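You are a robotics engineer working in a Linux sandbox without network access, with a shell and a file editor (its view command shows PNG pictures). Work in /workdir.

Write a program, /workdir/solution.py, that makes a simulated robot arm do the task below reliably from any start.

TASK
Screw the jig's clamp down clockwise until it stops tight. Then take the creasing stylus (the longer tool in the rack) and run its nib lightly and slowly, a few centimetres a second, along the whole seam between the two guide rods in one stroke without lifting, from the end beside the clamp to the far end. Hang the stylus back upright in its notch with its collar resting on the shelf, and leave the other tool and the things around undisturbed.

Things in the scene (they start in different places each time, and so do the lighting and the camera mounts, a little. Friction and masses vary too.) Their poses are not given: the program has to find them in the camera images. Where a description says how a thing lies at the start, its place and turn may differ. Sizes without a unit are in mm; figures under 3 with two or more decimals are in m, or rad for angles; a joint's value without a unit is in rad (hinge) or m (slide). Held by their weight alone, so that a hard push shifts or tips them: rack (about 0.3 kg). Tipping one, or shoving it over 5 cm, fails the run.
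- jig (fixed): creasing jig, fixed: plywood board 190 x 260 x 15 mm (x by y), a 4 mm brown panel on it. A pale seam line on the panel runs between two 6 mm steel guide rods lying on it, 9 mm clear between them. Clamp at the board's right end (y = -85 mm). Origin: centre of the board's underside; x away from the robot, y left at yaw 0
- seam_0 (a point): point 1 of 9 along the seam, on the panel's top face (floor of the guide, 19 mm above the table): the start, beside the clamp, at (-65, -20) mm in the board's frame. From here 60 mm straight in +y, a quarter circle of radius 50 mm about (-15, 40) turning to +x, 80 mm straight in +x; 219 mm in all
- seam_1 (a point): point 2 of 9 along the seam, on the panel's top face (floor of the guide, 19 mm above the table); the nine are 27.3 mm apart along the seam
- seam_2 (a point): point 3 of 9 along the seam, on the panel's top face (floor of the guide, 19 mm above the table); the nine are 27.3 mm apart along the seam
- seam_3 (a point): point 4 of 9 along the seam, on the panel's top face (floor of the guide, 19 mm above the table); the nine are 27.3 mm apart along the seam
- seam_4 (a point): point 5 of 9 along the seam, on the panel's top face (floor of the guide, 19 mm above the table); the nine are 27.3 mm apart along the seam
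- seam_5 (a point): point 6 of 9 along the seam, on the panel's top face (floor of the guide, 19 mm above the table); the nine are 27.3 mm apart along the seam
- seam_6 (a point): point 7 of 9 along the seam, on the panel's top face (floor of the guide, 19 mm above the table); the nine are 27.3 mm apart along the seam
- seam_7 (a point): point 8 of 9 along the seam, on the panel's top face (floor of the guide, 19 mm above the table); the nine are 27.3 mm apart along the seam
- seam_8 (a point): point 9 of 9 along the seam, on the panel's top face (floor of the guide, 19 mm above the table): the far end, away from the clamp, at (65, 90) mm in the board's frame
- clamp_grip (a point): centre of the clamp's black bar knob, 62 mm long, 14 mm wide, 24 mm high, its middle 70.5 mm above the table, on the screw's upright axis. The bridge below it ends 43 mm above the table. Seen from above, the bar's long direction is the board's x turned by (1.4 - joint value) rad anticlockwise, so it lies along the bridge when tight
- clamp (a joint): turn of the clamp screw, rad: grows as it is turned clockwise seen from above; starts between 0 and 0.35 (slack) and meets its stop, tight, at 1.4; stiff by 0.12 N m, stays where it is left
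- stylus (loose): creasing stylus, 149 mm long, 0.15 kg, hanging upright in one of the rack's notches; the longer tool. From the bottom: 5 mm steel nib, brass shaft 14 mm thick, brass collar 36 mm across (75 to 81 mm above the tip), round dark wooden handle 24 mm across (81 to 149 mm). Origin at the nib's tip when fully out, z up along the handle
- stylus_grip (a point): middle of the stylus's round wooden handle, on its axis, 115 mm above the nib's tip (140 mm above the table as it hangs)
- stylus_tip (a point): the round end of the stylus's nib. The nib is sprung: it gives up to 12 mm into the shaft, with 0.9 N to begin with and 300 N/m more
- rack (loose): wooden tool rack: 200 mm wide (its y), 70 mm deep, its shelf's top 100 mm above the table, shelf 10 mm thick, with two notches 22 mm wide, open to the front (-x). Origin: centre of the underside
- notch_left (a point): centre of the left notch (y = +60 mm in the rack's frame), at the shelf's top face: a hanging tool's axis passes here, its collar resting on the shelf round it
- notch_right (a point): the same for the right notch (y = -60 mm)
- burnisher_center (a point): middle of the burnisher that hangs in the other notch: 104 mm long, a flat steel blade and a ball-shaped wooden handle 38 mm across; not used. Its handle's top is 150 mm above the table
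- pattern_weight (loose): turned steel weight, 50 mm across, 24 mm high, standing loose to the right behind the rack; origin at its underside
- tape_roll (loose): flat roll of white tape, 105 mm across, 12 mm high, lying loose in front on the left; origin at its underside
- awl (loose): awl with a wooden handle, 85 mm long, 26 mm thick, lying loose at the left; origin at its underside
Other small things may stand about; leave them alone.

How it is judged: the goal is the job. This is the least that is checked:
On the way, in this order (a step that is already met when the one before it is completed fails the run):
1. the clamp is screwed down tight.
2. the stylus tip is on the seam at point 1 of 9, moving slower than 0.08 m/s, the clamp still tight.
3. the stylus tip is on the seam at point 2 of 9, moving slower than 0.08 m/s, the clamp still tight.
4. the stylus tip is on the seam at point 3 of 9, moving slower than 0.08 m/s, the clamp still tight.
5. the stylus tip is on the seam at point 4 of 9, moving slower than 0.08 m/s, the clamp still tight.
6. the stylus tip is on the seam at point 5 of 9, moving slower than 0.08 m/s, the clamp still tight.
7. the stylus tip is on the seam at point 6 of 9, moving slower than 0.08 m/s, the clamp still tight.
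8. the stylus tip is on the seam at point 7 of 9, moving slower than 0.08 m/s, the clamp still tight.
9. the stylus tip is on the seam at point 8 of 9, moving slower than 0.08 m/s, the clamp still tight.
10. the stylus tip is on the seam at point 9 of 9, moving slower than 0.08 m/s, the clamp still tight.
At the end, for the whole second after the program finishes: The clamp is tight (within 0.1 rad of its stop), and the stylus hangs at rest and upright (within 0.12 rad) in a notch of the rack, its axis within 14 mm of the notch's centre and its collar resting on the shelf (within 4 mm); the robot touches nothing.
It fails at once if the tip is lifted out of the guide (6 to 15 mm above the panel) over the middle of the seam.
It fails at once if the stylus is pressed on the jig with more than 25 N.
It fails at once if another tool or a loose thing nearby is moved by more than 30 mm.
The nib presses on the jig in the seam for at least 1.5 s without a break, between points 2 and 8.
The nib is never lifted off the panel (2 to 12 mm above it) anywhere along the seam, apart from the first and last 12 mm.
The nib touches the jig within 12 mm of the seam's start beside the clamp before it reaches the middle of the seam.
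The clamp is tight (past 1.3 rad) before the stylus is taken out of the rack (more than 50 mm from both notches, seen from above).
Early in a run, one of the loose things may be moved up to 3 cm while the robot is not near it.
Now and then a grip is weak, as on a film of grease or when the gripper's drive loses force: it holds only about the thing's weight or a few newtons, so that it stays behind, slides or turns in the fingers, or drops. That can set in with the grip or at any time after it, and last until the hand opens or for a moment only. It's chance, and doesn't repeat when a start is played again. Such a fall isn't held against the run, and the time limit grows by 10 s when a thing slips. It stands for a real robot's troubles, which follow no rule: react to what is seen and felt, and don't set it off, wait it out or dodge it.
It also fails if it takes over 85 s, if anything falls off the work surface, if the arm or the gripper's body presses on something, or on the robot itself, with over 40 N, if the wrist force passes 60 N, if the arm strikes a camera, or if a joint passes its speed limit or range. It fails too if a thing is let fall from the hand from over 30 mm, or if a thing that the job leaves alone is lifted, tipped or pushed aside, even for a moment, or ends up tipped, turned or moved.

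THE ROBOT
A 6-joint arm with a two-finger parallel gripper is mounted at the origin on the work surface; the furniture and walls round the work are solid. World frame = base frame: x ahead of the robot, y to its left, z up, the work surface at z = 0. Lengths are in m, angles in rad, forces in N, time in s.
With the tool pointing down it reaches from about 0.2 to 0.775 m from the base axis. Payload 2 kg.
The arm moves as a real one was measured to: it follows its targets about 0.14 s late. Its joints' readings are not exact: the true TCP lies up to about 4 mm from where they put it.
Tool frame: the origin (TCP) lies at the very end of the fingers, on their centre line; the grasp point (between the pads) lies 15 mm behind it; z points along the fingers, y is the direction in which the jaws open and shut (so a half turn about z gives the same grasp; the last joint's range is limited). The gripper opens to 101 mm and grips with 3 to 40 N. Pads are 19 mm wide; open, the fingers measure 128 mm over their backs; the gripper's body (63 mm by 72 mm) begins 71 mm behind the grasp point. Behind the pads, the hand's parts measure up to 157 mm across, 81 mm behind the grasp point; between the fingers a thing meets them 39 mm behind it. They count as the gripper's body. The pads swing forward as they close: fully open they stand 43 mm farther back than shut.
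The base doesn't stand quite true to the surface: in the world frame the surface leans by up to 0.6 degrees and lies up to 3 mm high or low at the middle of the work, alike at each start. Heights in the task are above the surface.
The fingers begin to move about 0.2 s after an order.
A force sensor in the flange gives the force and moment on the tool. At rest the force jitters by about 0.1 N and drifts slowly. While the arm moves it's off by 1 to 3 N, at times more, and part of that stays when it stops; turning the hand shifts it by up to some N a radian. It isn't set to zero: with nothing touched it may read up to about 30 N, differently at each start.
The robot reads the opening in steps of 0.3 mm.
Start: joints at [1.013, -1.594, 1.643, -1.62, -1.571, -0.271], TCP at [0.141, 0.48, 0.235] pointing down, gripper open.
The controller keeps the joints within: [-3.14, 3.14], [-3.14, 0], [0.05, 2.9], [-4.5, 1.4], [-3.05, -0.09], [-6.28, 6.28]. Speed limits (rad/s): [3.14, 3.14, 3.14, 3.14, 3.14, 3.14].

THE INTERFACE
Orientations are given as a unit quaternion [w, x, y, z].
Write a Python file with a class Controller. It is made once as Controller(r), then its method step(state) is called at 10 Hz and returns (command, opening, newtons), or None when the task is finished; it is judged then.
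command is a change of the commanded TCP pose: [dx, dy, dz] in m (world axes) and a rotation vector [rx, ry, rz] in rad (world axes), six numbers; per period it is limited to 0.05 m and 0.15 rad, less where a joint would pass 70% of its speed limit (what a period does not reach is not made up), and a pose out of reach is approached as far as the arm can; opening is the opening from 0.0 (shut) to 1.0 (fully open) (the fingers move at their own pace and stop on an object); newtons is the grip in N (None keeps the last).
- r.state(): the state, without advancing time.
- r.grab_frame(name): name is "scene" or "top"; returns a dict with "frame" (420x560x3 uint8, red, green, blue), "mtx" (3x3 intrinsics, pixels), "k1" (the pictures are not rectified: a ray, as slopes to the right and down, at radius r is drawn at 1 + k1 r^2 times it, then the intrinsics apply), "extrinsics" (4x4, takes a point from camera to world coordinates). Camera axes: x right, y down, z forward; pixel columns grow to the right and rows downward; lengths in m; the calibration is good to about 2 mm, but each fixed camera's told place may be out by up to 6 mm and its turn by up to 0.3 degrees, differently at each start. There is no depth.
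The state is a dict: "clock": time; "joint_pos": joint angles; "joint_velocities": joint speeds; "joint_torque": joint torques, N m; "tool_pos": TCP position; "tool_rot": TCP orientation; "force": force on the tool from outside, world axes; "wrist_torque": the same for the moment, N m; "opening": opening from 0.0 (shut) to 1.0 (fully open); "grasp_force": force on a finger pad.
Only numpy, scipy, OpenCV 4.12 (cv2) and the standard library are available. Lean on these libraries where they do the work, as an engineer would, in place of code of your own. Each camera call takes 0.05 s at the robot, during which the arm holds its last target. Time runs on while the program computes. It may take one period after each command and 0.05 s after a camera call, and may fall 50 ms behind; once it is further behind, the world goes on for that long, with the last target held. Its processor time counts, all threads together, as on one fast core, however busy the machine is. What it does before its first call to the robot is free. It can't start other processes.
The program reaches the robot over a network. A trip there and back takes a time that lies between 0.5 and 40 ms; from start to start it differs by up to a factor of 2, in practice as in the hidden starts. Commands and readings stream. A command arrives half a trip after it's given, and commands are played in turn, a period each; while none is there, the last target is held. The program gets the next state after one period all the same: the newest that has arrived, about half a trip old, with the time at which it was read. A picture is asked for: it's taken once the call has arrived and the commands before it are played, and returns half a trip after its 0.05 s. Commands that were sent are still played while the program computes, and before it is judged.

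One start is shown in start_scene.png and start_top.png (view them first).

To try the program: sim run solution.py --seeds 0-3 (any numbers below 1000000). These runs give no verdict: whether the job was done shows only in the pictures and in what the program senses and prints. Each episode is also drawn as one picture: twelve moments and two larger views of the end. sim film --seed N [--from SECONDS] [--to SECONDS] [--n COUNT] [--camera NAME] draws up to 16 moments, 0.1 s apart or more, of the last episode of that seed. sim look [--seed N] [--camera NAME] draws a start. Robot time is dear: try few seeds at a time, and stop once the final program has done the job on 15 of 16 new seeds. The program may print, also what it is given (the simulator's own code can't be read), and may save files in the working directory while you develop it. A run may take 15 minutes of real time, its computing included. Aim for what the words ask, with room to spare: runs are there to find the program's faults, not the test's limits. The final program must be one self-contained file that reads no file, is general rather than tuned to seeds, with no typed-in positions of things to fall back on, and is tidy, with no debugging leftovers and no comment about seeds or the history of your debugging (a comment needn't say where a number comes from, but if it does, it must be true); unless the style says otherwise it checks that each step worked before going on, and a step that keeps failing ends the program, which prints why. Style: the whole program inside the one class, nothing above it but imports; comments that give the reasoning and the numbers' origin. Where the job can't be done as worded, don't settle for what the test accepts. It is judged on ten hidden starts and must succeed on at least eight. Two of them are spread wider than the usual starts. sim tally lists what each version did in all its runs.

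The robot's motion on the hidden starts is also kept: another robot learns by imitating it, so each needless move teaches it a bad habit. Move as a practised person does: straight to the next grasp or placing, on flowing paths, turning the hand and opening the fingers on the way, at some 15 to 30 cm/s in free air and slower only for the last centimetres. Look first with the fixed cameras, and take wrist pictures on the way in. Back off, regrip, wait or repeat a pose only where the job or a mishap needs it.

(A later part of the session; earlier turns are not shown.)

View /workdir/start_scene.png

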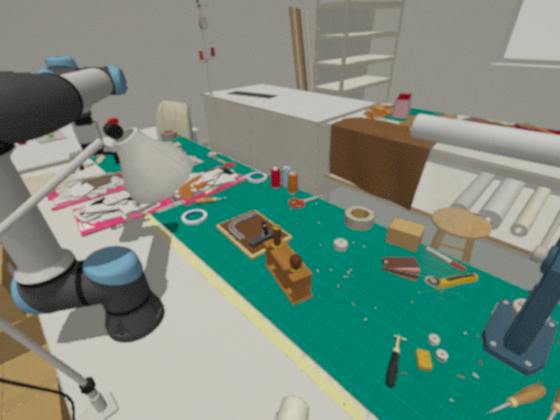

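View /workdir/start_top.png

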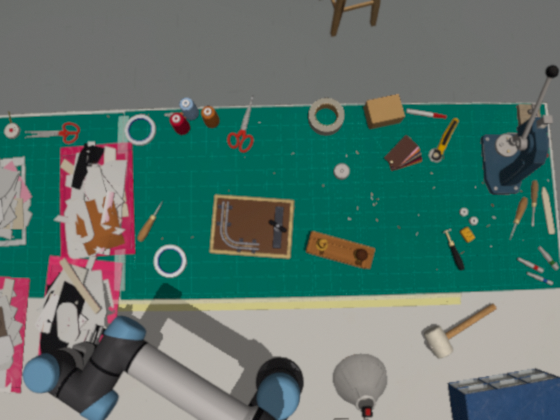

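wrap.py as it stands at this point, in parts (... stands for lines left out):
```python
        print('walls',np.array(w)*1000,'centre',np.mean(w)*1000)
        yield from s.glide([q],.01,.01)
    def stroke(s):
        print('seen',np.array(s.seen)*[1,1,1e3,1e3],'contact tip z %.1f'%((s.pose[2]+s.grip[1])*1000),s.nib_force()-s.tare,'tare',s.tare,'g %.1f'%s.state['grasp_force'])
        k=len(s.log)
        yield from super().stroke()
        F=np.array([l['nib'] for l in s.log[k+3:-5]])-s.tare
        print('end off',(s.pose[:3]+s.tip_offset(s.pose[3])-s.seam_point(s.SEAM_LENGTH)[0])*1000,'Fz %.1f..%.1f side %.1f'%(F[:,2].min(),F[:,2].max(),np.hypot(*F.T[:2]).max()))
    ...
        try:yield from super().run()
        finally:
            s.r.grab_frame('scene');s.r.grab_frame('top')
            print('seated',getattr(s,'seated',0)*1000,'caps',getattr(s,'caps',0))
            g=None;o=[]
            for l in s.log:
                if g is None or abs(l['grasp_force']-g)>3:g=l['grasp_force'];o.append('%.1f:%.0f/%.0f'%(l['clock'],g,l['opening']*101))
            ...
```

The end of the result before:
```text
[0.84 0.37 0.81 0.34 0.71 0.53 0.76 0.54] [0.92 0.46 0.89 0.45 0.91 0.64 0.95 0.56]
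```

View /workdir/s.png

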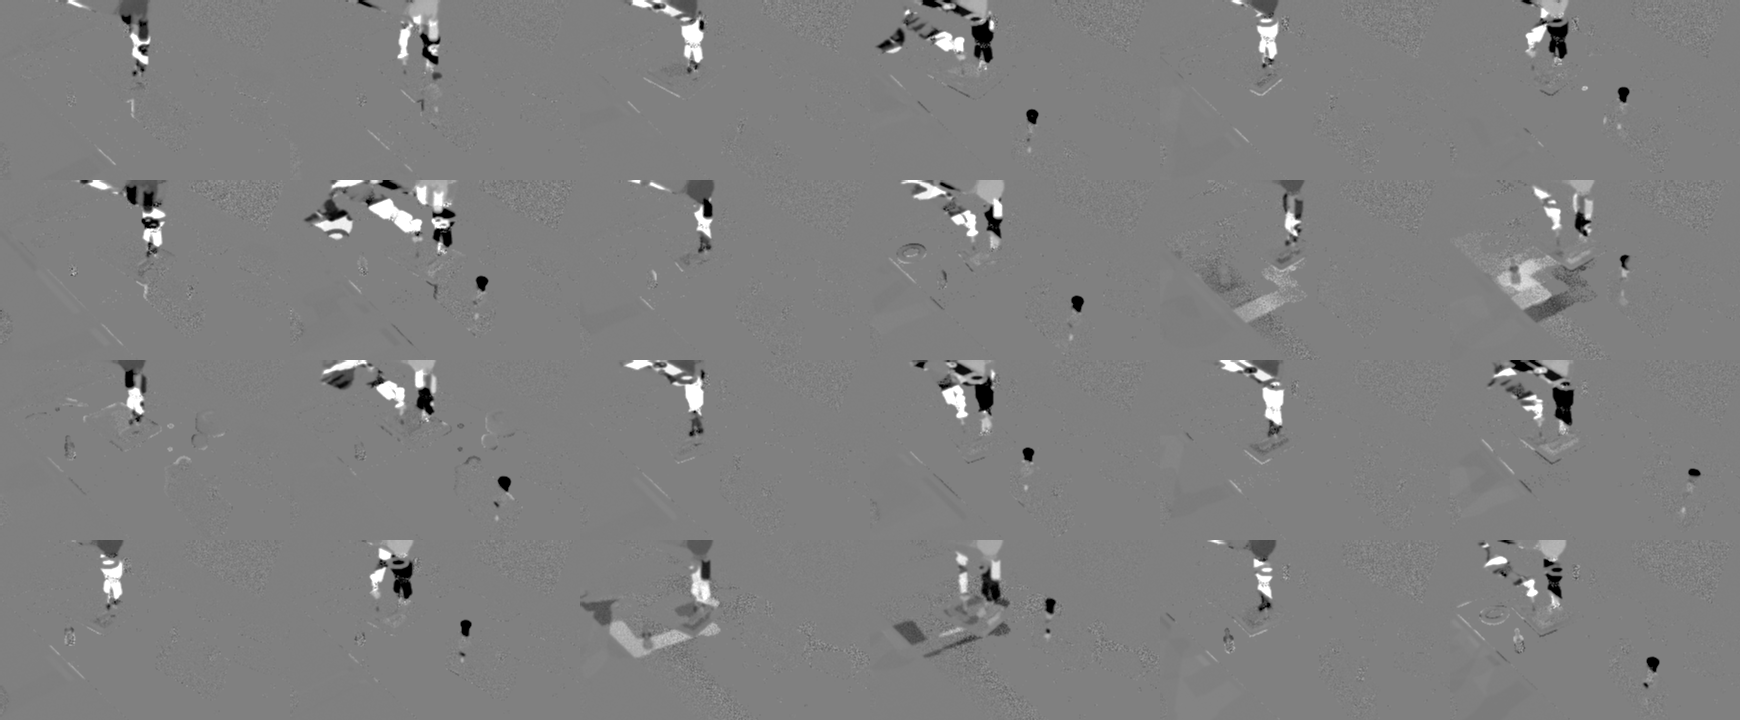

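```bash
cd /workdir; mv logs/* old; cat > solution.py <<'E'
import cv2
import numpy as np
from scipy.ndimage import uniform_filter1d
from scipy.spatial.transform import Rotation


class Controller:
    """Tightens the jig's clamp, creases the seam with the stylus and hangs the stylus back.

    The cameras' calibration is too coarse for a guide with 2 mm of play, so they supply the
    layout, and the clamp's screw, felt while it is turned, ties that layout to the arm.

    The job is a generator that yields once per control period. A hand pose is
    [x, y, z, heading, tilt]: the TCP, the direction of the tool's x axis seen from above (the
    jaws close across it), and how far the wrist leans over in that direction.
    A thing's pose on the table is [x, y, yaw]. Units are m, rad, N and s.
    """

    class Failure(Exception):
        """The job cannot be finished."""

    class Mishap(Exception):
        """The handling of the stylus went wrong in a way that a new attempt may mend."""

    DT = 0.1

    # From the task's description.
    SEAM_LENGTH = 0.14 + 0.025 * np.pi
    PANEL_Z = 0.019
    HANGING_NIB_Z = 0.025
    NIB_PRELOAD, NIB_RATE = 0.9, 300.0

    # TCP on the knob in the board's frame: on the bar's upper two thirds, because a round hub
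    # under the bar is wider than the bar and would spin between the pads.
    KNOB = (0.0, -0.085, 0.067)
    # The pads cross the stylus's axis this far above the nib, and the TCP lies GRIP_DEPTH beyond.
    # That leaves 8 mm between the handle's top and the palm of an upright hand.
    GRIP_HEIGHT, GRIP_DEPTH = 0.123, 0.020
    # Just under half of the nib's 12 mm travel: 2.5 N, with room for height errors either way.
    PRESS = 0.0055
    # The stroke starts and ends this far outside the seam; the rods run on for about 9 mm.
    OVERRUN = 0.002

    # Keep-out zone of the work cell, as spheres [x, y, z, radius]: the shade of the lamp that is
    # clamped to the bench beside the arm's base, triangulated from both cameras.
    LAMP = np.array([[0.053, -0.186, 0.580, 0.016], [0.065, -0.186, 0.558, 0.024],
                     [0.078, -0.185, 0.528, 0.038], [0.090, -0.184, 0.500, 0.052],
                     [0.098, -0.183, 0.482, 0.060]])
    # The UR5e's published DH rows (d, a, alpha), which match this arm's readings to 1 mm.
    DH = [(0.1625, 0, np.pi / 2), (0, -0.425, 0), (0, -0.3922, 0),
          (0.1333, 0, np.pi / 2), (0.0997, 0, -np.pi / 2), (0.0996, 0, 0)]
    # Point masses at the origins of DH frames, and gravity's reaction in the slightly leaning
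    # base frame, both fitted to the joint torques of the resting arm (0.04 N m residual).
    MASSES = {2: 5.486, 3: 2.787, 5: 0.628, 6: 1.817}
    UP = np.array([0.059, 0.039, 9.81])

    # Typical RGB of the models' parts; only a prior, each fit estimates its own.
    COLOURS = dict(mat=(0, 120, 100), edge=(150, 130, 80), board=(200, 170, 115), panel=(115, 80, 55),
                   rod=(160, 160, 165), flank=(50, 50, 52), bridge=(80, 80, 85), steel=(150, 150, 150),
                   knob=(30, 28, 28), foot=(140, 95, 50), inside=(100, 68, 36), wall=(100, 68, 36),
                   shelf=(160, 105, 55), notch=(105, 70, 38), collar=(175, 145, 50), ball=(80, 48, 30),
                   handle=(55, 38, 25), cap=(190, 155, 60))
    # The stylus as drums (from, to, radius) along its axis. The nib's length and the brass cap
    # are read off the pictures.
    STYLUS = dict(nib=(0, 0.023, 0.0025), shaft=(0.023, 0.075, 0.007), collar=(0.075, 0.081, 0.018),
                  handle=(0.081, 0.145, 0.012), cap=(0.145, 0.149, 0.013))

    def __init__(self, r):
        cv2.setNumThreads(1)
        self.r = r
        self.state = None
        self.pose = None  # the commanded hand pose
        self.opening, self.newtons = 1.0, 10.0
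        self.creased = False
        self.jig_parts = self.build_jig()
        self.job = self.run()

    def step(self, state):
        self.state = state
        if self.pose is None:
            self.pose = self.measured_pose()
        before = self.pose.copy()
        try:
            next(self.job)
        except StopIteration:
            return None
        except self.Failure as why:
            print(f"Gave up: {why}.")
            return None
        turn = self.orientation(self.pose) * self.orientation(before).inv()
        return np.r_[self.pose[:3] - before[:3], turn.as_rotvec()], self.opening, self.newtons

    def report(self, what):
        print(f"{self.state['clock']:.1f} s: {what}.")

    # ------------------------------------------------------------------ the job

    def run(self):
        self.home = self.pose.copy()
        self.survey()
        yield from self.tighten_clamp()
        self.locate_rack()
        place = "rack"
        for _ in range(5):
            try:
                if place == "rack":
                    lift = yield from self.take_from_rack()
                elif place == "table":
                    lift = yield from self.take_from_table()
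                else:
                    lift = self.lifted(0.3)
                yield from self.carry_to_seam(lift, from_rack=place == "rack")
                # A grip that is almost gone would not last the stroke: hang up and grip afresh.
                if not self.creased and self.state["grasp_force"] > 6:
                    yield from self.touch_down()
                    yield from self.stroke()
                yield from self.hang_stylus()
                place = "rack"
            except self.Mishap as what:
                self.report(what)
                place = yield from self.take_stock()
            if self.creased and place == "rack":
                return
        raise self.Failure("five attempts with the stylus went wrong")

    def survey(self):
        """Finds the jig, the knob's angle, the rack and the stylus's notch in both cameras."""
        top, scene = self.r.grab_frame("top"), self.r.grab_frame("scene")
        self.first_top, self.first_scene = top, scene
        jig = self.find_slab(top, "jig", 0.19, 0.26, 0.015)
        rack = self.find_slab(top, "rack", 0.07, 0.2, 0.1)
        # From above the stylus shows a brass cap, the burnisher a dark wooden ball.
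        tops = [self.rectify(top, self.place(rack, [0, y, 0]), 0.009, 0.009, 0.16, 0.003) for y in (0.06, -0.06)]
        left, right = (np.median(patch[..., 1] - patch[..., 2]) for patch in tops)
        self.notch_y = 0.06 if left > right else -0.06
        # The bar starts 1.05 to 1.4 rad from the board's x.
        self.jig_top = self.fit(top, self.jig_model, [*jig, 1.22], [0.001, 0.001, 0.01, 0.05])
        self.rack_top = self.fit(top, self.rack_model, rack, [0.001, 0.001, 0.01], search=6)
        self.jig_scene = self.fit(scene, self.jig_model, self.jig_top, [0.0015, 0.0015, 0.01, 0.05], search=8)
        self.rack_scene = self.fit(scene, self.rack_model, self.rack_top, [0.0015, 0.0015, 0.01], search=10)
        self.hung_cap = self.cap_yellowness(scene)
        # The cameras' errors are independent, so their mean is the best aim until the knob is felt.
        self.jig = np.r_[(self.jig_top[:2] + self.jig_scene[:2]) / 2, self.jig_top[2]]

    def tighten_clamp(self):
        tight = self.jig[2]
        grasp = np.r_[self.place(self.jig, self.KNOB), tight + self.jig_top[3], 0]
        self.opening = 0.48
        yield from self.glide([self.raised(grasp, 0.075), grasp], end_speed=0.04)
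        trace = []
        for _ in range(4):
            yield from self.grip_knob()
            at_stop = yield from self.turn_knob(tight, trace)
            self.opening = 0.5
            if at_stop:
                break
            self.report("the knob slipped in the fingers")
            # A 14 mm bar that has prised the 19 mm pads apart lies askew between them by this much.
            askew = np.arctan(max(self.width() - 0.013, 0) / 0.019)
            yield from self.wait(3)
            yield from self.glide([np.r_[self.pose[:2], grasp[2], max(self.pose[3] + askew, tight), 0]], end_speed=0.04)
        else:
            raise self.Failure("the clamp would not turn to its stop")
        # At every angle the jaws' mid-plane held the screw's axis, so the planes cross in it.
        trace = np.array(trace)
        normals = np.c_[-np.sin(trace[:, 3]), np.cos(trace[:, 3])]
        self.jig[:2] += np.linalg.lstsq(normals, ((trace[:, :2] - grasp[:2]) * normals).sum(1), rcond=0.05)[0]
        yield

    def grip_knob(self):
        """Closes softly, lets the first finger to touch pull the hand onto the bar, then grips."""
        self.opening, self.newtons = 0.0, 6.0
        yield from self.wait(3)
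        for k in range(20):
            self.give_way()
            if self.width() < 0.017 or k > 12:
                self.newtons = 25.0
            if self.state["grasp_force"] > 15 and self.width() < 0.016:
                return
            yield

    def turn_knob(self, tight, trace):
        """Turns clockwise, adding the hand's poses to `trace`; tells whether the stop was felt."""
        turn = 0.0
        while self.pose[3] > tight - 0.25:
            # An off-centre grip drags the hand round the screw: turn no faster than it can give way.
            strain = np.linalg.norm(self.state["tool_pos"] - self.pose[:3])
            self.give_way()
            turn = min(turn + 0.04, max(0.13 - 100 * strain, 0.04),
                       np.clip(0.4 * (self.pose[3] - tight + 0.04), 0.02, 0.1))
            self.pose[3] -= turn
            yield
            if self.width() < 0.008:
                raise self.Failure("the fingers missed the clamp's knob")
            if self.width() > 0.017:
                return False
            trace.append(self.measured_pose())
            # Four times the screw's stiffness, with the bar along the bridge, is the stop.
            if self.state["joint_torque"][5] > 0.5 and trace[-1][3] < tight + 0.05:
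                return True
        return False

    def locate_rack(self):
        """Places the rack in the arm's frame, allowing for its having been moved since the survey.

        The top camera gives the better position, but the arm hides the rack from it by now, so
        the scene camera supplies the change. Returns that camera's picture.
        """
        scene = self.r.grab_frame("scene")
        now = self.fit(scene, self.rack_model, self.rack_scene, [0.0015, 0.0015, 0.01], search=16)
        moved = now - self.rack_scene
        if np.hypot(*moved[:2]) + 0.06 * abs(moved[2]) > 0.003:  # less is the fit's own scatter
            self.report("the rack has been moved")
            self.rack_top, self.rack_scene = self.rack_top + moved, now
        self.rack = self.rack_top + np.r_[self.jig[:2] - self.jig_top[:2], 0]
        self.hanging = self.place(self.rack, [0, self.notch_y, self.HANGING_NIB_Z])
        return scene

    def take_from_rack(self):
        """Grips the hanging stylus and returns the pose that lifts it out."""
        def grips():
            for tilt in np.radians(np.arange(0, 81, 10)):
                self.set_grip(tilt, self.GRIP_HEIGHT, self.GRIP_DEPTH)
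                yield lambda: [*self.approach_rack(), self.above_notch()]

        self.plan_hand(grips())
        self.opening = 0.5
        yield from self.glide(self.approach_rack(), end_speed=0.04)
        yield from self.grip_stylus()
        return self.above_notch()

    def grip_stylus(self):
        self.newtons = 40.0
        for _ in range(3):
            self.opening = 0.0
            for _ in range(9):
                yield
                if self.width() < 0.018:
                    raise self.Mishap("the fingers missed the stylus")
                if self.state["grasp_force"] > 15 and self.width() < 0.028:
                    yield
                    return
            self.report("the grip on the stylus is weak")
            self.opening = 0.42
            yield from self.wait(4)
        raise self.Mishap("the fingers get no firm grip")

    def carry_to_seam(self, lift, from_rack):
        """Brings the nib above the seam's start and checks there how the stylus sits in the hand."""
        hover = self.seam_point(-self.OVERRUN)[0] + [0, 0, 0.028]
        yield from self.carry([lift, *self.down_to_jig(hover)], end_speed=0.03)
        for _ in range(3):
            yield
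            seen = self.spot_held_stylus()
            yield
            self.check_held()
            if seen is None:
                self.report("the stylus is hidden from the camera")
                return
            sideways, up, swing = seen
            # Thresholds are about three times the camera's scatter on a stylus that has not slipped.
            if abs(up) < 0.008 and abs(swing) < 0.11 and abs(sideways) < 0.009:
                self.grip[0] += 0.8 * sideways
                if from_rack:  # it sits off-centre because it hung a little off where it was expected
                    self.hanging += 0.8 * sideways * self.horizontal(self.rack_heading)
                return
            self.report("the stylus sits differently in the fingers")
            middle = self.grip + [sideways, up + 0.055]
            c, s = np.cos(swing), np.sin(swing)
            self.grip = np.array([[c, -s], [s, c]]) @ middle - [0, 0.055]
            self.tilt -= swing
            self.plan_hand([lambda: []], [self.jig_heading])
            from_rack = False
            yield from self.carry([self.holding(hover, self.jig_heading)], end_speed=0.03)
        raise self.Mishap("the stylus keeps shifting in the fingers")

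    def touch_down(self):
        """Lowers the nib at 22 mm/s until its spring is felt, then presses it in by PRESS."""
        self.tare = self.nib_force()
        start = self.holding(self.seam_point(-self.OVERRUN)[0], self.jig_heading)
        readings = []
        while True:
            if self.pose[2] < start[2] - 0.022:
                raise self.Mishap("the nib did not meet the panel")
            self.pose[:2] += 0.6 * (start[:2] - self.pose[:2])
            self.pose[2] -= 0.0022
            yield
            self.check_held()
            # A moving arm's torques read off by up to 0.7 N, depending on its speed, so the zero is
            # taken on the way, once the speed is steady and with the nib still clear of the rods.
            readings.append(self.nib_force()[2])
            if len(readings) > 6:
                earlier, force = np.array(readings[-2:]) - np.median(readings[3:6])
                if force > 1.2 and earlier > 0.4 or force > 3:
                    break
        pressed = np.clip((force - self.NIB_PRELOAD) / self.NIB_RATE, 0, 0.012)
        self.pose[2] = self.state["tool_pos"][2] + pressed - self.PRESS
        yield from self.wait(2)

    def stroke(self):
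        """Follows the seam at 35 mm/s; the felt force only trims the path when it is clearly off."""
        s, end, speed = -self.OVERRUN, self.SEAM_LENGTH + self.OVERRUN, 0.0
        trim = np.zeros(3)
        unloaded = 0
        while s < end:
            speed = min(speed + 0.007, 0.035, 0.008 + 3 * (end - s))
            point, direction = self.seam_point(s)
            s += speed * self.DT
            advance = self.seam_point(s)[0] - point
            advance[2] = -(advance[:2] @ self.UP[:2]) / self.UP[2]  # the panel is level, the base is not
            force = self.nib_force() - self.tare
            across = self.horizontal(direction + np.pi / 2)
            rub = force @ across
            nudge = across * np.clip(0.0004 * (rub - np.clip(rub, -1.2, 1.2)), -0.0005, 0.0005)
            nudge[2] = np.clip(0.001 * (force[2] - np.clip(force[2], 1.7, 3.4)), -0.001, 0.001)
            # Bounded, so that the hand does not chase a stylus that is sliding in the fingers.
            nudge = np.clip(trim + nudge, [-0.005, -0.005, -0.008], [0.005, 0.005, 0.012]) - trim
            trim += nudge
            self.pose[:3] += advance + nudge
            yield
            self.check_held()
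            unloaded = unloaded + 1 if force[2] < 0.3 else 0
            if unloaded > 12:
                raise self.Failure("the nib has lost the panel")
        self.creased = True
        yield

    def hang_stylus(self):
        """Lowers the stylus into its notch until the shelf takes the collar, and lets go."""
        seat = self.holding(self.hanging, self.rack_heading)
        rise = self.down_to_jig(self.pose[:3] + self.nib_offset(self.pose[3]))[0]
        yield from self.carry([rise, self.above_notch(), self.raised(seat, 0.02)], end_speed=0.03)
        if not (yield from self.set_down(seat[2], beyond=0.02)):
            raise self.Mishap("the collar did not meet the shelf")
        self.opening = 0.5
        yield from self.wait(4)
        if self.creased:
            yield from self.glide([self.raised(self.pose, 0.07)], end_speed=0.05)
            if not self.stylus_hangs(self.r.grab_frame("scene")):
                raise self.Mishap("the stylus is not in its notch")

    # ------------------------------------------------------------------ mishaps

    def check_held(self):
        if self.width() < 0.018:
            raise self.Mishap("the stylus has left the fingers")

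    def take_stock(self):
        """Tells where the stylus is after a mishap: in the "hand", in the "rack" or on the "table"."""
        yield from self.wait(2)
        if self.opening == 0 and 0.018 < self.width() < 0.028:
            return "hand"
        self.opening = 0.5
        yield from self.wait(3)
        yield from self.glide([self.lifted(0.21)], end_speed=0.08)
        return "rack" if self.stylus_hangs(self.locate_rack()) else "table"

    def take_from_table(self):
        """Picks up the fallen stylus and returns the pose that lifts it clear.

        The hand leans towards the handle's end, so that turning it about the jaws' axis leaves
        the stylus upright in the same kind of grip as it gets in the rack.
        """
        # From its first pose the arm hides nothing and casts the same shadows as in the first picture.
        yield from self.glide([self.lifted(0.24), self.home], end_speed=0.08)
        yield
        nib, direction, slope = self.spot_fallen_stylus()
        for _ in range(6):
            yield from self.wait(3)
            before = np.r_[nib, direction]
            nib, direction, slope = self.spot_fallen_stylus()
            if np.linalg.norm((np.r_[nib, direction] - before) * [1, 1, 0, 0.1]) < 0.005:
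                break
        else:
            raise self.Failure("the fallen stylus keeps rolling")
        # Only the pads' ends can reach round a handle that lies on the table.
        height, depth = 0.117, 0.008
        middle = nib + height * (np.cos(slope) * self.horizontal(direction) + [0, 0, np.sin(slope)])
        heading = (direction + 2.4 + np.pi) % (2 * np.pi) - 2.4  # the turn nearest to those used later

        def pick():
            pose = np.r_[middle, heading, self.tilt - np.pi / 2 + slope]
            pose[:3] += self.orientation(pose).apply([0, 0, depth])
            return [np.r_[pose[:2], 0.22, pose[3:]], pose]

        def grips():
            for tilt in np.radians([60, 70, 50, 80, 40]):
                self.set_grip(tilt, height, depth)
                yield lambda: [self.pose, *pick(), pick()[0]]

        self.plan_hand(grips())
        above, grasp = pick()
        self.opening = 0.42
        yield from self.glide([above, self.raised(grasp, 0.015)], end_speed=0.03)
        self.grip, planned = np.zeros(2), self.grip
        if (yield from self.set_down(grasp[2], beyond=0.002)):
            self.pose[2] += 0.004  # room for the pads, which swing forward as they close
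        self.grip = planned
        yield from self.grip_stylus()
        return above

    # ------------------------------------------------------------------ planning

    def set_grip(self, tilt, height, depth):
        """Sets the hand's tilt with the stylus upright, and the nib's place [along heading, up] from the TCP."""
        self.tilt = tilt
        self.grip = np.array([depth * np.sin(tilt), depth * np.cos(tilt) - height])

    def nib_offset(self, heading):
        return self.grip[0] * self.horizontal(heading) + [0, 0, self.grip[1]]

    def holding(self, nib, heading):
        """The hand pose that holds the stylus upright with its nib at `nib`."""
        return np.r_[nib - self.nib_offset(heading), heading, self.tilt]

    def approach_rack(self):
        grasp = self.holding(self.hanging, self.rack_heading)
        if np.linalg.norm((self.pose - grasp)[:2]) < 0.015:
            return [grasp]
        return [self.lifted(0.2), self.raised(grasp, 0.09), grasp]

    def travel_height(self):
        """Nib height for the way between rack and jig: over the shelf, and the burnisher if in the way."""
        burnisher = self.place(self.rack, [0, -self.notch_y, 0])
        ways = np.linspace(self.hanging, [self.seam_point(s)[0] for s in (0, self.SEAM_LENGTH)], 30)
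        return 0.19 if np.linalg.norm((ways - burnisher)[..., :2], axis=2).min() < 0.06 else 0.15

    def above_notch(self):
        return self.holding(np.r_[self.hanging[:2], self.nib_height], self.rack_heading)

    def down_to_jig(self, nib):
        return [self.holding(np.r_[nib[:2], self.nib_height - 0.02], self.jig_heading),
                self.holding(nib, self.jig_heading)]

    def plan_hand(self, grips, jig_headings=None):
        """Chooses the grip and the hand's headings at the rack and at the jig.

        With the hand upright, the forearm strikes the lamp at most places of the rack; leaning the
        wrist away turns the base less far. `grips` sets one grip after another, in order of
        preference, and yields for each a function that gives the corners of the way to that grip.
        The first grip with room to spare is taken, else the one with most.

        At the jig the jaws' axis lies along the board's diagonal. The one direction in which the
        stylus can swing in the pads then always points at a rod, which keeps the nib from trailing
        without any turning of the hand, and the scene camera sees such a swing side-on.
        """
        if jig_headings is None:
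            jig_headings = self.jig[2] + np.array([-0.25, 0.75]) * np.pi
        self.nib_height = self.travel_height()
        ends = [self.seam_point(s)[0] for s in (0, self.SEAM_LENGTH)]
        best = None
        for way_to_grip in grips:
            for self.jig_heading in jig_headings:
                there, back = (self.down_to_jig(end) for end in ends)
                for self.rack_heading in np.arange(-0.2, 1.7, 0.15) if self.tilt else [self.jig_heading]:
                    seat = self.holding(self.hanging, self.rack_heading)
                    corners = np.array([*way_to_grip(), *there, *back[::-1], self.above_notch(), seat])
                    poses = np.linspace(corners[:-1], corners[1:], 7).reshape(-1, 5)
                    room = min(self.arm_room(poses), self.hand_room(seat))
                    turning = abs(self.rack_heading - self.jig_heading) + abs(self.rack_heading - self.pose[3])
                    cost = 1000 * max(-room, 0) + turning + 100 * (room < 0)
                    if best is None or cost < best[0]:
                        best = (cost, room, self.tilt, self.grip, self.rack_heading, self.jig_heading)
            if best[1] >= 0:
                break
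        _, self.room, self.tilt, self.grip, self.rack_heading, self.jig_heading = best
        if self.room < -0.025:  # the margins are used up
            raise self.Failure("the arm cannot handle the stylus there without striking something")

    def hand_room(self, seat):
        """Gap between the burnisher's ball and a box round the gripper's body, less a 12 mm margin."""
        ball = self.place(self.rack, [0, -self.notch_y, 0.131])
        local = self.orientation(seat).apply(ball - seat[:3], inverse=True)
        outside = np.abs(local - [0, 0, -0.17]) - [0.036, 0.079, 0.1]
        return np.linalg.norm(np.maximum(outside, 0)) - 0.019 - 0.012

    def arm_room(self, poses):
        """Least room to spare over `poses`: from the lamp, full stretch, the base and a straight wrist."""
        heading, tilt = poses[:, 3], poses[:, 4]
        back = np.c_[np.sin(tilt) * np.cos(heading), np.sin(tilt) * np.sin(heading), np.cos(tilt)]
        wrist = poses[:, :3] + 0.333 * back  # 0.233 to the flange, then the last DH link
        radius = np.maximum(np.hypot(wrist[:, 0], wrist[:, 1]), 0.14)
        base = np.arctan2(wrist[:, 1], wrist[:, 0]) - np.arcsin(0.1333 / radius)
        ahead = np.c_[np.cos(base), np.sin(base), 0 * base]
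        left = np.c_[-np.sin(base), np.cos(base), 0 * base]
        link = np.cross(back, left)
        bend = np.linalg.norm(link, axis=1)
        forearm_end = wrist + 0.0997 * link / bend[:, None] - 0.1333 * left
        out, up = (forearm_end * ahead).sum(1), forearm_end[:, 2] - 0.1625
        span = np.hypot(out, up)
        shoulder = np.arctan2(up, out) + np.arccos(np.minimum((span**2 + 0.425**2 - 0.3922**2) / (0.85 * span), 1))
        elbow = 0.425 * np.cos(shoulder)[:, None] * ahead
        elbow[:, 2] = 0.1625 + 0.425 * np.sin(shoulder)
        # The forearm as a row of balls, thicker at the elbow.
        share = np.linspace(0, 1, 17)[:, None, None]
        centres = elbow + 0.007 * left + share * (forearm_end - elbow)
        gaps = np.linalg.norm(centres[:, :, None] - self.LAMP[:, :3], axis=3) - self.LAMP[:, 3]
        lamp = (gaps - np.where(share < 0.15, 0.058, 0.042)).min()
        return min(lamp - 0.02, 0.795 - span.max(), radius.min() - 0.27, 0.1 * (bend.min() - 0.4))

    # ------------------------------------------------------------------ moving and feeling

    @staticmethod
    def orientation(pose):
        return Rotation.from_euler("ZYX", [pose[3], pose[4], np.pi])

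    @staticmethod
    def horizontal(angle):
        return np.array([np.cos(angle), np.sin(angle), 0])

    @staticmethod
    def raised(pose, height):
        return pose + [0, 0, height, 0, 0]

    def lifted(self, z):
        return self.raised(self.pose, max(z - self.pose[2], 0))

    def measured_pose(self):
        heading, tilt, _ = Rotation.from_quat(self.state["tool_rot"], scalar_first=True).as_euler("ZYX")
        return np.r_[self.state["tool_pos"], heading, tilt]

    def width(self):
        return 0.101 * self.state["opening"]

    @staticmethod
    def wait(periods):
        for _ in range(periods):
            yield

    def give_way(self):
        """Takes the load off the arm, which yields 0.1 to 0.2 mm per N, by aiming where it has been pushed."""
        self.pose[:3] = self.state["tool_pos"]

    def glide(self, corners, end_speed, top_speed=0.28):
        """Moves through the poses `corners` in one flowing motion, rounding each corner over 45 mm."""
        corners = np.array([self.pose, *corners])
        scale = [1, 1, 1, 0.22, 0.3]  # m per rad; keeps turning below the 0.15 rad allowed per period
        along = np.r_[0, np.cumsum(np.linalg.norm(np.diff(corners, axis=0) * scale, axis=1) + 1e-9)]
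        count = int(along[-1] / 0.001) + 2
        line = np.array([np.interp(np.linspace(0, along[-1], count), along, c) for c in corners.T]).T
        half = min(45, count - 1)
        padded = np.pad(line, ((half, half), (0, 0)), "reflect", reflect_type="odd")  # keeps the ends in place
        line = uniform_filter1d(padded, 2 * half + 1, axis=0)[half:-half]
        along = np.r_[0, np.cumsum(np.linalg.norm(np.diff(line, axis=0) * scale, axis=1))]
        s = speed = 0.0
        while s < along[-1]:
            speed = min(speed + 0.06, top_speed, end_speed + 3 * (along[-1] - s))
            s += speed * self.DT
            self.pose = np.array([np.interp(s, along, c) for c in line.T])
            force = self.state["force"]
            yield
            # The sensor's zero wanders, but not by 12 N in a period. Letting go unloads it, hence
            # the first periods are skipped.
            if s > 0.04 and np.linalg.norm(self.state["force"] - force) > 12:
                self.give_way()
                self.pose[2] += 0.003
                raise (self.Mishap if hasattr(self, "rack") else self.Failure)("the hand ran into something")

    def carry(self, corners, end_speed):
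        for _ in self.glide(corners, end_speed, top_speed=0.26):
            yield
            self.check_held()

    def set_down(self, expected_z, beyond):
        """Descends, slowing to 10 mm/s at `expected_z`, until something bears; tells whether it did."""
        while self.nib_force()[2] < 1.5:
            if self.pose[2] < expected_z - beyond:
                return False
            self.pose[2] -= np.clip(0.4 * (self.pose[2] - expected_z), 0.001, 0.003)
            yield
        self.pose[2] = self.state["tool_pos"][2]
        return True

    def nib_force(self):
        """Force from outside at the nib, the stylus's weight included, from the joint torques.

        They resolve about 0.2 N in slow, steady motion, where the flange sensor's error is as
        large as the nib's whole load.
        """
        frames = [np.diag([-1.0, -1, 1, 1])]  # the DH base frame faces backwards
        for q, (d, a, alpha) in zip(self.state["joint_pos"], self.DH):
            c, s, ca, sa = np.cos(q), np.sin(q), np.cos(alpha), np.sin(alpha)
            frames.append(frames[-1] @ [[c, -s * ca, s * sa, a * c], [s, c * ca, -c * sa, a * s],
                                        [0, sa, ca, d], [0, 0, 0, 1]])
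        axes, origins = np.array(frames)[:, :3, 2], np.array(frames)[:, :3, 3]

        def lever(point):
            return np.cross(axes[:6], point - origins[:6])

        weight = sum(mass * lever(origins[k]) @ self.UP * (np.arange(6) < k) for k, mass in self.MASSES.items())
        nib = self.state["tool_pos"] + self.nib_offset(self.pose[3])
        trust = np.array([1, 1, 1, 4, 4, 1])  # the wrist's joints move little mass and read cleanest
        return np.linalg.lstsq(lever(nib) * trust[:, None], (weight - self.state["joint_torque"]) * trust)[0]

    # ------------------------------------------------------------------ shapes
    # A model is a list of (colour name, corners of a convex solid), hindmost first. Sizes that the
    # task does not give were measured in the pictures.

    @staticmethod
    def place(pose, points):
        c, s = np.cos(pose[2]), np.sin(pose[2])
        return np.asarray(points) @ np.array([[c, s, 0], [-s, c, 0], [0, 0, 1]]) + [pose[0], pose[1], 0]

    @staticmethod
    def box(x, y, half_x, half_y, *heights):
        return np.array([[x + a * half_x, y + b * half_y, z] for a in (-1, 1) for b in (-1, 1) for z in heights])

    @staticmethod
    def drum(x, y, radius, *heights):
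        a = np.linspace(0, 2 * np.pi, 14, endpoint=False)
        return np.vstack([np.c_[x + radius * np.cos(a), y + radius * np.sin(a), np.full(14, z)] for z in heights])

    def stylus_part(self, name):
        low, high, radius = self.STYLUS[name]
        return self.drum(0, 0, radius, low, high)

    def seam_on_board(self, s):
        """Point and direction of the seam, `s` from its start, in the board's frame."""
        turned = np.clip((s - 0.06) / 0.05, 0, np.pi / 2)
        x = -0.015 - 0.05 * np.cos(turned) + max(s - 0.06 - 0.025 * np.pi, 0)
        y = 0.04 + 0.05 * np.sin(turned) + min(s - 0.06, 0)
        return np.array([x, y, self.PANEL_Z]), np.pi / 2 - turned

    def seam_point(self, s):
        point, direction = self.seam_on_board(s)
        return self.place(self.jig, point), direction + self.jig[2]

    def build_jig(self):
        box = self.box
        parts = [("edge", box(0, 0, 0.095, 0.13, 0, 0.015)), ("board", box(0, 0, 0.095, 0.13, 0.015)),
                 ("panel", box(0, 0, 0.083, 0.118, 0.015, 0.019))]
        around = np.linspace(0, 2 * np.pi, 6, endpoint=False)[:, None]
        for side in (-0.0075, 0.0075):
            rings = []
            for s in np.r_[-0.009, 0.06 + np.linspace(0, 0.025 * np.pi, 7), self.SEAM_LENGTH + 0.009]:
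                point, direction = self.seam_on_board(s)
                rings.append(point + (side + 0.003 * np.cos(around)) * self.horizontal(direction + np.pi / 2)
                             + (1 + np.sin(around)) * [0, 0, 0.003])
            parts += [("rod", np.vstack(pair)) for pair in zip(rings, rings[1:])]
        return parts + [("flank", box(0, -0.085, 0.068, 0.012, 0.025, 0.043)),
                        ("bridge", box(0, -0.085, 0.068, 0.012, 0.043)),
                        ("steel", self.drum(0, -0.085, 0.009, 0.043, 0.058))]

    def jig_model(self, v):
        """The jig at pose v[:3] with the knob's bar turned v[3] from the board's x."""
        bar = self.place((0, -0.085, v[3]), self.box(0, 0, 0.031, 0.007, 0.0585, 0.0825))
        parts = self.jig_parts + [("knob", bar), ("steel", self.drum(0, -0.085, 0.006, 0.083))]
        return [(name, self.place(v, points)) for name, points in parts]

    def rack_model(self, v):
        """The rack at pose v with both tools hanging in it."""
        box, drum, y = self.box, self.drum, self.notch_y
        ball = [drum(0, -y, 0.019 * np.cos(b), 0.131 + 0.019 * np.sin(b)) for b in np.linspace(-1.3, 1.3, 5)]
        parts = [("wall", box(0, 0, 0.035, 0.1, 0, 0.006)), ("foot", box(0, 0, 0.035, 0.1, 0.006)),
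                 ("inside", box(0, 0, 0.031, 0.09, 0.006)), ("inside", box(0, 0.095, 0.029, 0.005, 0.006, 0.09)),
                 ("wall", box(0, -0.095, 0.029, 0.005, 0.006, 0.09)), ("wall", box(0, 0, 0.035, 0.1, 0.09, 0.1)),
                 ("shelf", box(0, 0, 0.035, 0.1, 0.1)),
                 ("notch", box(-0.012, y, 0.023, 0.011, 0.1)), ("notch", box(-0.012, -y, 0.023, 0.011, 0.1)),
                 ("collar", drum(0, -y, 0.018, 0.1, 0.106)), ("ball", np.vstack(ball))]
        parts += [(name, self.stylus_part(name) + [0, y, self.HANGING_NIB_Z]) for name in ("collar", "handle", "cap")]
        return [(name, self.place(v, points)) for name, points in parts]

    # ------------------------------------------------------------------ seeing

    @staticmethod
    def project(view, points):
        local = (points - view["extrinsics"][:3, 3]) @ view["extrinsics"][:3, :3]
        slopes = local[..., :2] / local[..., 2:]
        slopes = slopes * (1 + view["k1"] * (slopes**2).sum(-1, keepdims=True))
        return slopes * np.diag(view["mtx"])[:2] + view["mtx"][:2, 2]

    def rectify(self, view, centre, half_x, half_y, z, cell):
        """The picture as a map of the plane at height z: columns along x, rows along y."""
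        x, y = np.meshgrid(np.arange(-half_x, half_x + cell / 2, cell), np.arange(-half_y, half_y + cell / 2, cell))
        pixels = self.project(view, np.dstack([x + centre[0], y + centre[1], np.full_like(x, z)]))
        return cv2.remap(view["frame"], pixels.astype(np.float32), None, cv2.INTER_LINEAR).astype(np.float32)

    def map_bench(self, view, z, cell):
        """A map of the bench within the arm's reach, and the place of its first cell."""
        return self.rectify(view, (0.52, -0.06), 0.32, 0.56, z, cell), np.array([0.2, -0.62])

    @staticmethod
    def patch(view, centre, size):
        return cv2.getRectSubPix(view["frame"], tuple(size), tuple(centre), patchType=cv2.CV_32F)

    @staticmethod
    def yellowness(picture):
        """About 0.25 for brass and under 0.16 for the mat, wood and steel, in light or in shadow."""
        return (picture[..., 1] - picture[..., 2]) / (picture.sum(-1) + 30)

    def new_brass(self, picture, earlier):
        """Roughly the share of each pixel that brass covers now and did not before."""
        behind = self.yellowness(earlier)
        return np.clip((self.yellowness(picture) - behind) / np.maximum(0.27 - behind, 0.1), 0, 0.8)

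    def find_slab(self, top, name, depth, width, z):
        """Rough pose of the rectangle of this size that is most wooden inside and least round its rim."""
        cell = 0.004
        picture, origin = self.map_bench(top, z, cell)
        red, blue = picture[..., 0], picture[..., 2]
        wood = np.clip(((red - blue) / (red + blue + 10) + 0.1) / 0.25, 0, 1)
        x, y = np.meshgrid(*[np.arange(-45, 46) * cell] * 2)
        found = []
        for yaw in np.arange(-0.9, 0.91, 0.06):
            outside = np.maximum(abs(x * np.cos(yaw) + y * np.sin(yaw)) - depth / 2,
                                 abs(y * np.cos(yaw) - x * np.sin(yaw)) - width / 2)
            inner, rim = outside < 0, (outside > 0) & (outside < 0.02)
            kernel = (inner / inner.sum() - rim / rim.sum()).astype(np.float32)
            _, score, _, at = cv2.minMaxLoc(cv2.filter2D(wood, -1, kernel, borderType=cv2.BORDER_CONSTANT))
            found.append((score, *(origin + cell * np.array(at)), yaw))
        score, *pose = max(found)
        if score < 0.58:  # jig and rack scored over 0.75 in sample pictures, anything else 0.56 at most
            raise self.Failure(f"the {name} is not to be seen")
        return np.array(pose)

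    def fit(self, view, model, v, steps, search=0):
        """Refines the parameters v until the drawn model matches the picture, to a fraction of a pixel.

        Robust Gauss-Newton with differences over `steps`, the parts' colours being solved for in
        each round. With `search`, the model is first slid up to that many pixels to its best match.
        """
        v, steps = np.array(v, float), np.array(steps)
        parts = model(v)
        names = ["mat", *dict.fromkeys(name for name, _ in parts)]
        usual = np.array([self.COLOURS[name] for name in names], float)
        cuts = np.cumsum([len(points) for _, points in parts])[:-1]
        # Shadows only scale the mat's colour, so differences along it count for little.
        mat = (usual[0] / np.linalg.norm(usual[0])).astype(np.float32)
        unshade = np.eye(3, dtype=np.float32) - 0.8 * np.outer(mat, mat)

        def outline(v):
            return self.project(view, np.vstack([points for _, points in model(v)]))

        def window(v):
            pixels = outline(v)
            return pixels.min(0).astype(int) - 5, np.ptp(pixels, axis=0).astype(int) + 12

        def labels(v):
            canvas = np.zeros(4 * size[::-1], np.uint8)  # drawn four times finer than the picture
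            fine = np.round(((outline(v) - corner + 0.5) * 4 - 0.5) * 16).astype(np.int32)
            for (name, _), points in zip(parts, np.split(fine, cuts)):
                cv2.fillConvexPoly(canvas, cv2.convexHull(points), names.index(name), shift=4)
            return canvas

        def soften(fine):
            coarse = cv2.resize(fine, tuple(size), interpolation=cv2.INTER_AREA)
            return cv2.GaussianBlur(coarse.astype(np.float32), (0, 0), 0.9)  # the blur that fits both cameras

        def paint(canvas, colours):
            table = np.zeros((256, 1, 3), np.uint8)
            table[:len(names), 0] = np.clip(colours, 0, 255)
            return soften(cv2.applyColorMap(canvas, table)) @ unshade

        corner, size = window(v)
        if search:
            around = self.patch(view, corner + (size - 1) / 2, size + 2 * search) @ unshade
            match = cv2.matchTemplate(around, paint(labels(v), usual), cv2.TM_CCOEFF_NORMED)
            shift = np.array(cv2.minMaxLoc(match)[3]) - search
            slopes = [(outline(v + d) - outline(v)).mean(0) for d in np.diag(steps)[:2]]
            v[:2] += np.linalg.solve(np.transpose(slopes), shift) * steps[:2]
            corner, size = window(v)
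        seen = self.patch(view, corner + (size - 1) / 2, size).reshape(-1, 3)
        weight = np.ones(len(seen))
        for _ in range(7):
            canvas = labels(v)
            cover = np.stack([soften(cv2.compare(canvas, k, cv2.CMP_EQ)) / 255 for k in range(len(names))], -1)
            near = cv2.dilate((cover[..., 0] < 0.9).astype(np.uint8), np.ones((7, 7))).ravel()
            cover = cover.reshape(len(seen), -1)
            weighted = cover.T * weight * near
            colours = np.linalg.solve(weighted @ cover + 0.7 * np.eye(len(names)), weighted @ seen + 0.7 * usual)
            error = seen @ unshade - paint(canvas, colours).reshape(-1, 3)
            weight = 1 / (1 + (error**2).sum(1) / 30**2)
            slopes = np.array([(paint(labels(v + d), colours) - paint(labels(v - d), colours)).ravel() / 2
                               for d in np.diag(steps)])
            weighted = slopes * np.repeat(weight * near, 3)
            change = np.linalg.solve(weighted @ slopes.T + 50 * np.eye(len(v)), weighted @ error.ravel())
            v += np.clip(1.3 * change, -4, 4) * steps  # reweighted steps fall short, so they are stretched
            if abs(change).max() < 0.1:
                break
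        return v

    def cap_yellowness(self, scene):
        """The strongest yellow round the place where the hanging stylus has its cap."""
        cap = self.project(scene, self.place(self.rack_scene, [0, self.notch_y, 0.173]))
        return cv2.blur(self.yellowness(self.patch(scene, cap, (9, 9))), (3, 3)).max()

    def stylus_hangs(self, scene):
        return self.cap_yellowness(scene) > 0.7 * self.hung_cap

    def spot_held_stylus(self):
        """Matches the brass shaft and collar in the scene camera, with the hand at rest over the jig.

        Returns how far the point 55 mm above the nib lies from its expected place, along the
        hand's heading and upwards, and how far the handle leans that way; None if it is not seen.
        """
        scene = self.r.grab_frame("scene")
        along = self.horizontal(self.pose[3])
        # The camera errs here as it does for the jig just below.
        middle = self.pose[:3] + self.nib_offset(self.pose[3]) + np.r_[self.jig_scene[:2] - self.jig[:2], 0.055]
        centre = self.project(scene, middle)
        brass = self.new_brass(self.patch(scene, centre, (61, 61)), self.patch(self.first_scene, centre, (61, 61)))
        brass = cv2.resize(brass, None, fx=4, fy=4, interpolation=cv2.INTER_CUBIC)
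        parts = [(name != "handle", self.stylus_part(name) - [0, 0, 0.055]) for name in ("shaft", "collar", "handle")]
        found = []
        for swing in np.arange(-0.5, 0.51, 0.025):
            turn = Rotation.from_rotvec(swing * np.cross([0, 0, 1], along))
            shape = np.zeros((121, 81), np.uint8)
            for is_brass, points in parts:
                pixels = (self.project(scene, middle + turn.apply(points)) - centre) * 4 + [40, 60]
                cv2.fillConvexPoly(shape, cv2.convexHull(np.round(16 * pixels).astype(np.int32)), int(is_brass), shift=4)
            shape = cv2.GaussianBlur(shape.astype(np.float32), (0, 0), 4)
            _, score, _, at = cv2.minMaxLoc(cv2.matchTemplate(brass, shape, cv2.TM_CCOEFF_NORMED))
            found.append((score, swing, *at))
        score, swing, *at = max(found)
        if score < 0.65:  # a stylus in plain view scored over 0.78 in sample pictures
            return None
        shift = (np.array(at) + [40, 60] - (len(brass) - 1) / 2) / 4
        slopes = (self.project(scene, middle + 0.01 * np.array([along, [0, 0, 1]])) - centre) / 0.01
        sideways, up = np.linalg.solve(slopes.T, shift)
        return sideways, up - 0.009, swing  # the match reads 9 mm high on a stylus that has not slipped

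    def spot_fallen_stylus(self):
        """Finds the lying stylus from above: its nib, the direction to its handle, and its slope."""
        cell, plane = 0.0025, 0.025
        top = self.r.grab_frame("top")
        (now, origin), (before, _) = (self.map_bench(view, plane, cell) for view in (top, self.first_top))
        brass = self.new_brass(now, before)
        changed = np.clip((np.linalg.norm(now - before, axis=2) - 10) / 40, 0, 1)
        x, y = np.meshgrid(*[np.arange(-36, 37) * cell] * 2)

        def best_match(directions, rows, cols):
            found = []
            for direction in directions:
                along = x * np.cos(direction) + y * np.sin(direction) + 0.075
                off = abs(y * np.cos(direction) - x * np.sin(direction))
                inside = {name: (along > low) & (along <= high) & (off < radius)
                          for name, (low, high, radius) in self.STYLUS.items()}
                shapes = inside["shaft"] | inside["collar"] | inside["cap"], np.any(list(inside.values()), 0)
                match = sum(cv2.matchTemplate(seen[rows, cols], cv2.GaussianBlur(shape.astype(np.float32), (0, 0), 1.2),
                                              cv2.TM_CCOEFF_NORMED) for seen, shape in zip((brass, changed), shapes))
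                _, score, _, at = cv2.minMaxLoc(match)
                found.append((score / 2, direction, at[0] + cols.start, at[1] + rows.start))
            return max(found)

        _, direction, col, row = best_match(np.arange(0, 2 * np.pi, 0.2), slice(0, None), slice(0, None))
        score, direction, col, row = best_match(direction + np.arange(-0.2, 0.2, 0.02),
                                                slice(max(row - 4, 0), row + 77), slice(max(col - 4, 0), col + 77))
        if score < 0.45:
            raise self.Failure("the fallen stylus is not to be seen")
        middle = np.r_[origin + cell * (np.array([col, row]) + 36) + self.jig[:2] - self.jig_top[:2], 0]
        # It rests on table and jig in the way that puts its centre of mass, near the collar, lowest.
        heights = np.array([h for low, high, _ in self.STYLUS.values() for h in np.linspace(low, high, 6)])
        radii = np.repeat([radius for _, _, radius in self.STYLUS.values()], 6)
        points = middle + (heights[:, None] - 0.075) * self.horizontal(direction)
        bx, by, _ = self.place((0, 0, -self.jig[2]), points - np.r_[self.jig[:2], 0]).T
        ground = np.select([(abs(bx) < 0.068) & (abs(by + 0.085) < 0.012), (abs(bx) < 0.083) & (abs(by) < 0.118),
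                            (abs(bx) < 0.095) & (abs(by) < 0.13)], [0.043, self.PANEL_Z, 0.015])
        mass_at = 0.085
        level, slope = min(((ground + radii - np.sin(a) * (heights - mass_at)).max(), a)
                           for a in np.arange(-0.6, 0.6, 0.01))
        nib = middle - 0.075 * self.horizontal(direction) + [0, 0, level - np.sin(slope) * mass_at]
        return nib, direction, slope
E
python3 - <<'E'
w=open('/workdir/wrap.py').read()
w=w.replace("tip_offset","nib_offset")
a=w.index("    def plan_hand");b=w.index("    def probe")
w=w[:a]+'''    def plan_hand(s,*a):
        super().plan_hand(*a);print('plan t%.1f tilt %.0f rack %.2f jig %.2f room %.0f'%(s.state['clock'],np.degrees(s.tilt),s.rack_heading,s.jig_heading,s.room*1000),'knob-top',(s.jig-s.jig_top[:3])[:2]*1000)
    def spot_held_stylus(s):
        r=super().spot_held_stylus();print('held',r and np.array(r)*[1e3,1e3,1]);return r
    def spot_fallen_stylus(s):
        r=super().spot_fallen_stylus();print('fallen',r);return r
    def stylus_hangs(s,v):
        print('cap %.2f/%.2f'%(s.cap_yellowness(v),s.hung_cap));return super().stylus_hangs(v)
    def set_down(s,z,beyond):
        r=yield from super().set_down(z,beyond);print('set down',r,'%.1f'%((s.pose[2]-z)*1e3));return r
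'''+w[b:]
w=w.replace("'seen',np.array(s.seen)*[1,1,1e3,1e3],","").replace("            print('seated',getattr(s,'seated',0)*1000,'caps',getattr(s,'caps',0))\n","")
w=w.replace("        k=len(s.log)\n","        if s.PROBE:yield from s.probe(s.jig[2]+np.pi/2)\n        k=len(s.log)\n")
open('/workdir/wrap.py','w').write(w)
E
cat > pl.py <<'E'
from solution import *
import time
rng=np.random.default_rng(0);np.set_printoptions(precision=2,suppress=True)
for name,(jx,jy,ja,rx,ry,ra) in dict(usual=((.47,.61),(-.03,.21),(-.3,.23),(.37,.63),(-.4,-.2),(-.33,.16)),wide=((.44,.64),(-.08,.26),(-.45,.38),(.32,.68),(-.45,-.16),(-.45,.28))).items():
  R=[]
  for i in range(250):
    c=Controller(None);U=lambda a:rng.uniform(*a)
    c.jig=np.array([U(jx),U(jy),U(ja)]);c.rack=np.array([U(rx),U(ry),U(ra)]);c.notch_y=rng.choice([.06,-.06])
    if c.jig[1]-c.rack[1]<.26:continue
    c.hanging=c.place(c.rack,[0,c.notch_y,.025]);c.pose=np.r_[c.place(c.jig,c.KNOB),c.jig[2]-.05,0];t=time.process_time()
    try:next(c.take_from_rack()) if 0 else None;c.state=dict(force=np.zeros(3));next(c.take_from_rack())
    except c.Failure:pass
    t=time.process_time()-t;R.append([c.room*1e3,np.degrees(c.tilt),t])
    if c.room<-.008:
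        seat=c.holding(c.hanging,c.rack_heading)
        print(c.jig,c.rack,c.notch_y,'room %.0f tilt %.0f h %.2f %.2f'%(c.room*1e3,np.degrees(c.tilt),c.rack_heading,c.jig_heading),np.array([c.hand_room(seat),c.arm_room(seat[None]),c.arm_room(c.above_notch()[None]),c.arm_room(np.array(c.down_to_jig(c.seam_point(0)[0]))),c.arm_room(np.array(c.down_to_jig(c.seam_point(.22)[0])))])*1e3)
  R=np.array(R);print(name,len(R),np.percentile(R,[1,5,10,50,90,100],axis=0).T)
E
OMP_NUM_THREADS=1 python3 pl.py
```

```text
[0.51 0.03 0.17] [ 0.43 -0.38 -0.19] -0.06 room -10 tilt 70 h 0.40 2.53 [-10.02  20.49  16.17  -5.43  17.42]
[ 0.55 -0.    0.05] [ 0.37 -0.36 -0.12] -0.06 room -17 tilt 70 h 0.25 2.41 [  4.84   4.62 -10.74  29.99  15.71]
[0.55 0.02 0.02] [ 0.37 -0.38 -0.25] -0.06 room -19 tilt 70 h 0.25 2.38 [ -4.7    1.7  -13.97  21.78  10.82]
[ 0.59 -0.01 -0.1 ] [ 0.41 -0.32 -0.32] -0.06 room -8 tilt 70 h 0.10 2.26 [ 0.83 36.97  0.04 16.16  8.1 ]
[ 0.5  -0.02  0.02] [ 0.41 -0.39  0.08] -0.06 room -13 tilt 70 h 0.55 2.38 [ -2.82   4.89 -12.24  12.62  12.49]
[ 0.51 -0.02  0.07] [ 0.4  -0.39 -0.01] -0.06 room -16 tilt 70 h 0.40 2.43 [ 2.02 13.97 -1.97  1.19 17.94]
[ 0.54  0.15 -0.04] [ 0.4  -0.39 -0.16] -0.06 room -10 tilt 70 h 0.25 2.32 [ 1.95 25.42  5.97 -3.1  -3.67]
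usual 225 [[-15.27  -5.6    0.01   1.38   6.25  11.74]
 [  0.    10.    10.    30.    60.    70.  ]
 [  0.     0.01   0.01   0.03   0.06   0.08]]
[ 0.5   0.12 -0.16] [ 0.36 -0.37  0.15] -0.06 room -19 tilt 70 h 0.25 -0.94 [28.76  8.42 -6.27 11.77 24.64]
[ 0.47  0.2  -0.18] [ 0.49 -0.44 -0.34] -0.06 room -9 tilt 60 h 0.55 2.18 [-5.55 19.48 13.37 11.53 10.5 ]
[ 0.49 -0.04  0.2 ] [ 0.4  -0.4  -0.03] -0.06 room -28 tilt 60 h 0.25 -0.59 [15.69  2.29  1.56 -2.5  -0.15]
[ 0.48 -0.02  0.34] [ 0.39 -0.32 -0.33] -0.06 room -10 tilt 60 h 1.15 -0.44 [ 7.46 -9.56  1.14 10.86 10.02]
[ 0.5   0.02 -0.07] [ 0.43 -0.4  -0.31] -0.06 room -16 tilt 70 h 0.25 2.29 [-8.04 26.28 -9.2   7.9   2.24]
[ 0.49  0.17 -0.02] [ 0.34 -0.42 -0.25] -0.06 room -23 tilt 80 h 0.10 -0.81 [ 5.3  24.12  1.4  34.36  5.5 ]
[ 0.53  0.01 -0.01] [ 0.44 -0.36 -0.31] -0.06 room -8 tilt 70 h 0.25 2.35 [-7.98 29.25 -7.62 18.38  8.27]
[0.48 0.02 0.26] [ 0.5  -0.42  0.08] -0.06 room -17 tilt 50 h 0.55 -0.52 [ 5.16 16.9  -1.35 11.17 31.41]
[0.61 0.21 0.03] [ 0.37 -0.32 -0.4 ] -0.06 room -11 tilt 60 h 1.00 2.39 [  6.87 -10.73   0.3   14.93  13.47]
[ 0.52 -0.04 -0.38] [ 0.49 -0.41 -0.25] -0.06 room -11 tilt 70 h 1.15 1.97 [-10.55  -4.04  -9.49  -4.02  -4.28]
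[ 0.52 -0.01  0.33] [ 0.45 -0.41 -0.05] -0.06 room -25 tilt 50 h 0.25 -0.45 [ 17.7   11.63 -19.17  16.64  -6.51]
[0.48 0.03 0.36] [ 0.35 -0.35 -0.13] -0.06 room -14 tilt 80 h 0.10 -0.42 [ 14.98  29.98  18.61  50.52 -15.68]
[ 0.62 -0.06 -0.43] [ 0.42 -0.35 -0.25] -0.06 room -12 tilt 70 h 1.00 1.92 [-12.02  -8.32  -5.41  -2.99  -3.54]
[0.57 0.2  0.01] [ 0.34 -0.34 -0.25] -0.06 room -19 tilt 80 h 0.10 2.37 [  5.04  23.99  -1.62 -18.41 -19.04]
[ 0.59  0.03 -0.32] [ 0.46 -0.44 -0.27] -0.06 room -15 tilt 60 h 0.55 2.04 [ -8.16  -1.68 -13.38  11.68  11.33]
[ 0.47  0.06 -0.1 ] [ 0.38 -0.33 -0.18] -0.06 room -13 tilt 70 h 1.00 2.26 [-13.05 -12.66  -5.41  -1.64  -2.95]
[0.56 0.21 0.35] [ 0.36 -0.36 -0.16] -0.06 room -12 tilt 70 h -0.05 2.71 [28.42 29.27 -4.8  23.65 12.94]
[ 0.46  0.06 -0.26] [ 0.45 -0.37 -0.36] -0.06 room -11 tilt 70 h 1.00 2.09 [-10.87  -6.24  -5.47  -5.69  -5.79]
wide 202 [[-23.03 -12.4   -7.48   1.14   8.23  22.79]
 [  0.     0.5   10.    40.    70.    80.  ]
 [  0.     0.     0.01   0.04   0.08   0.08]]
```

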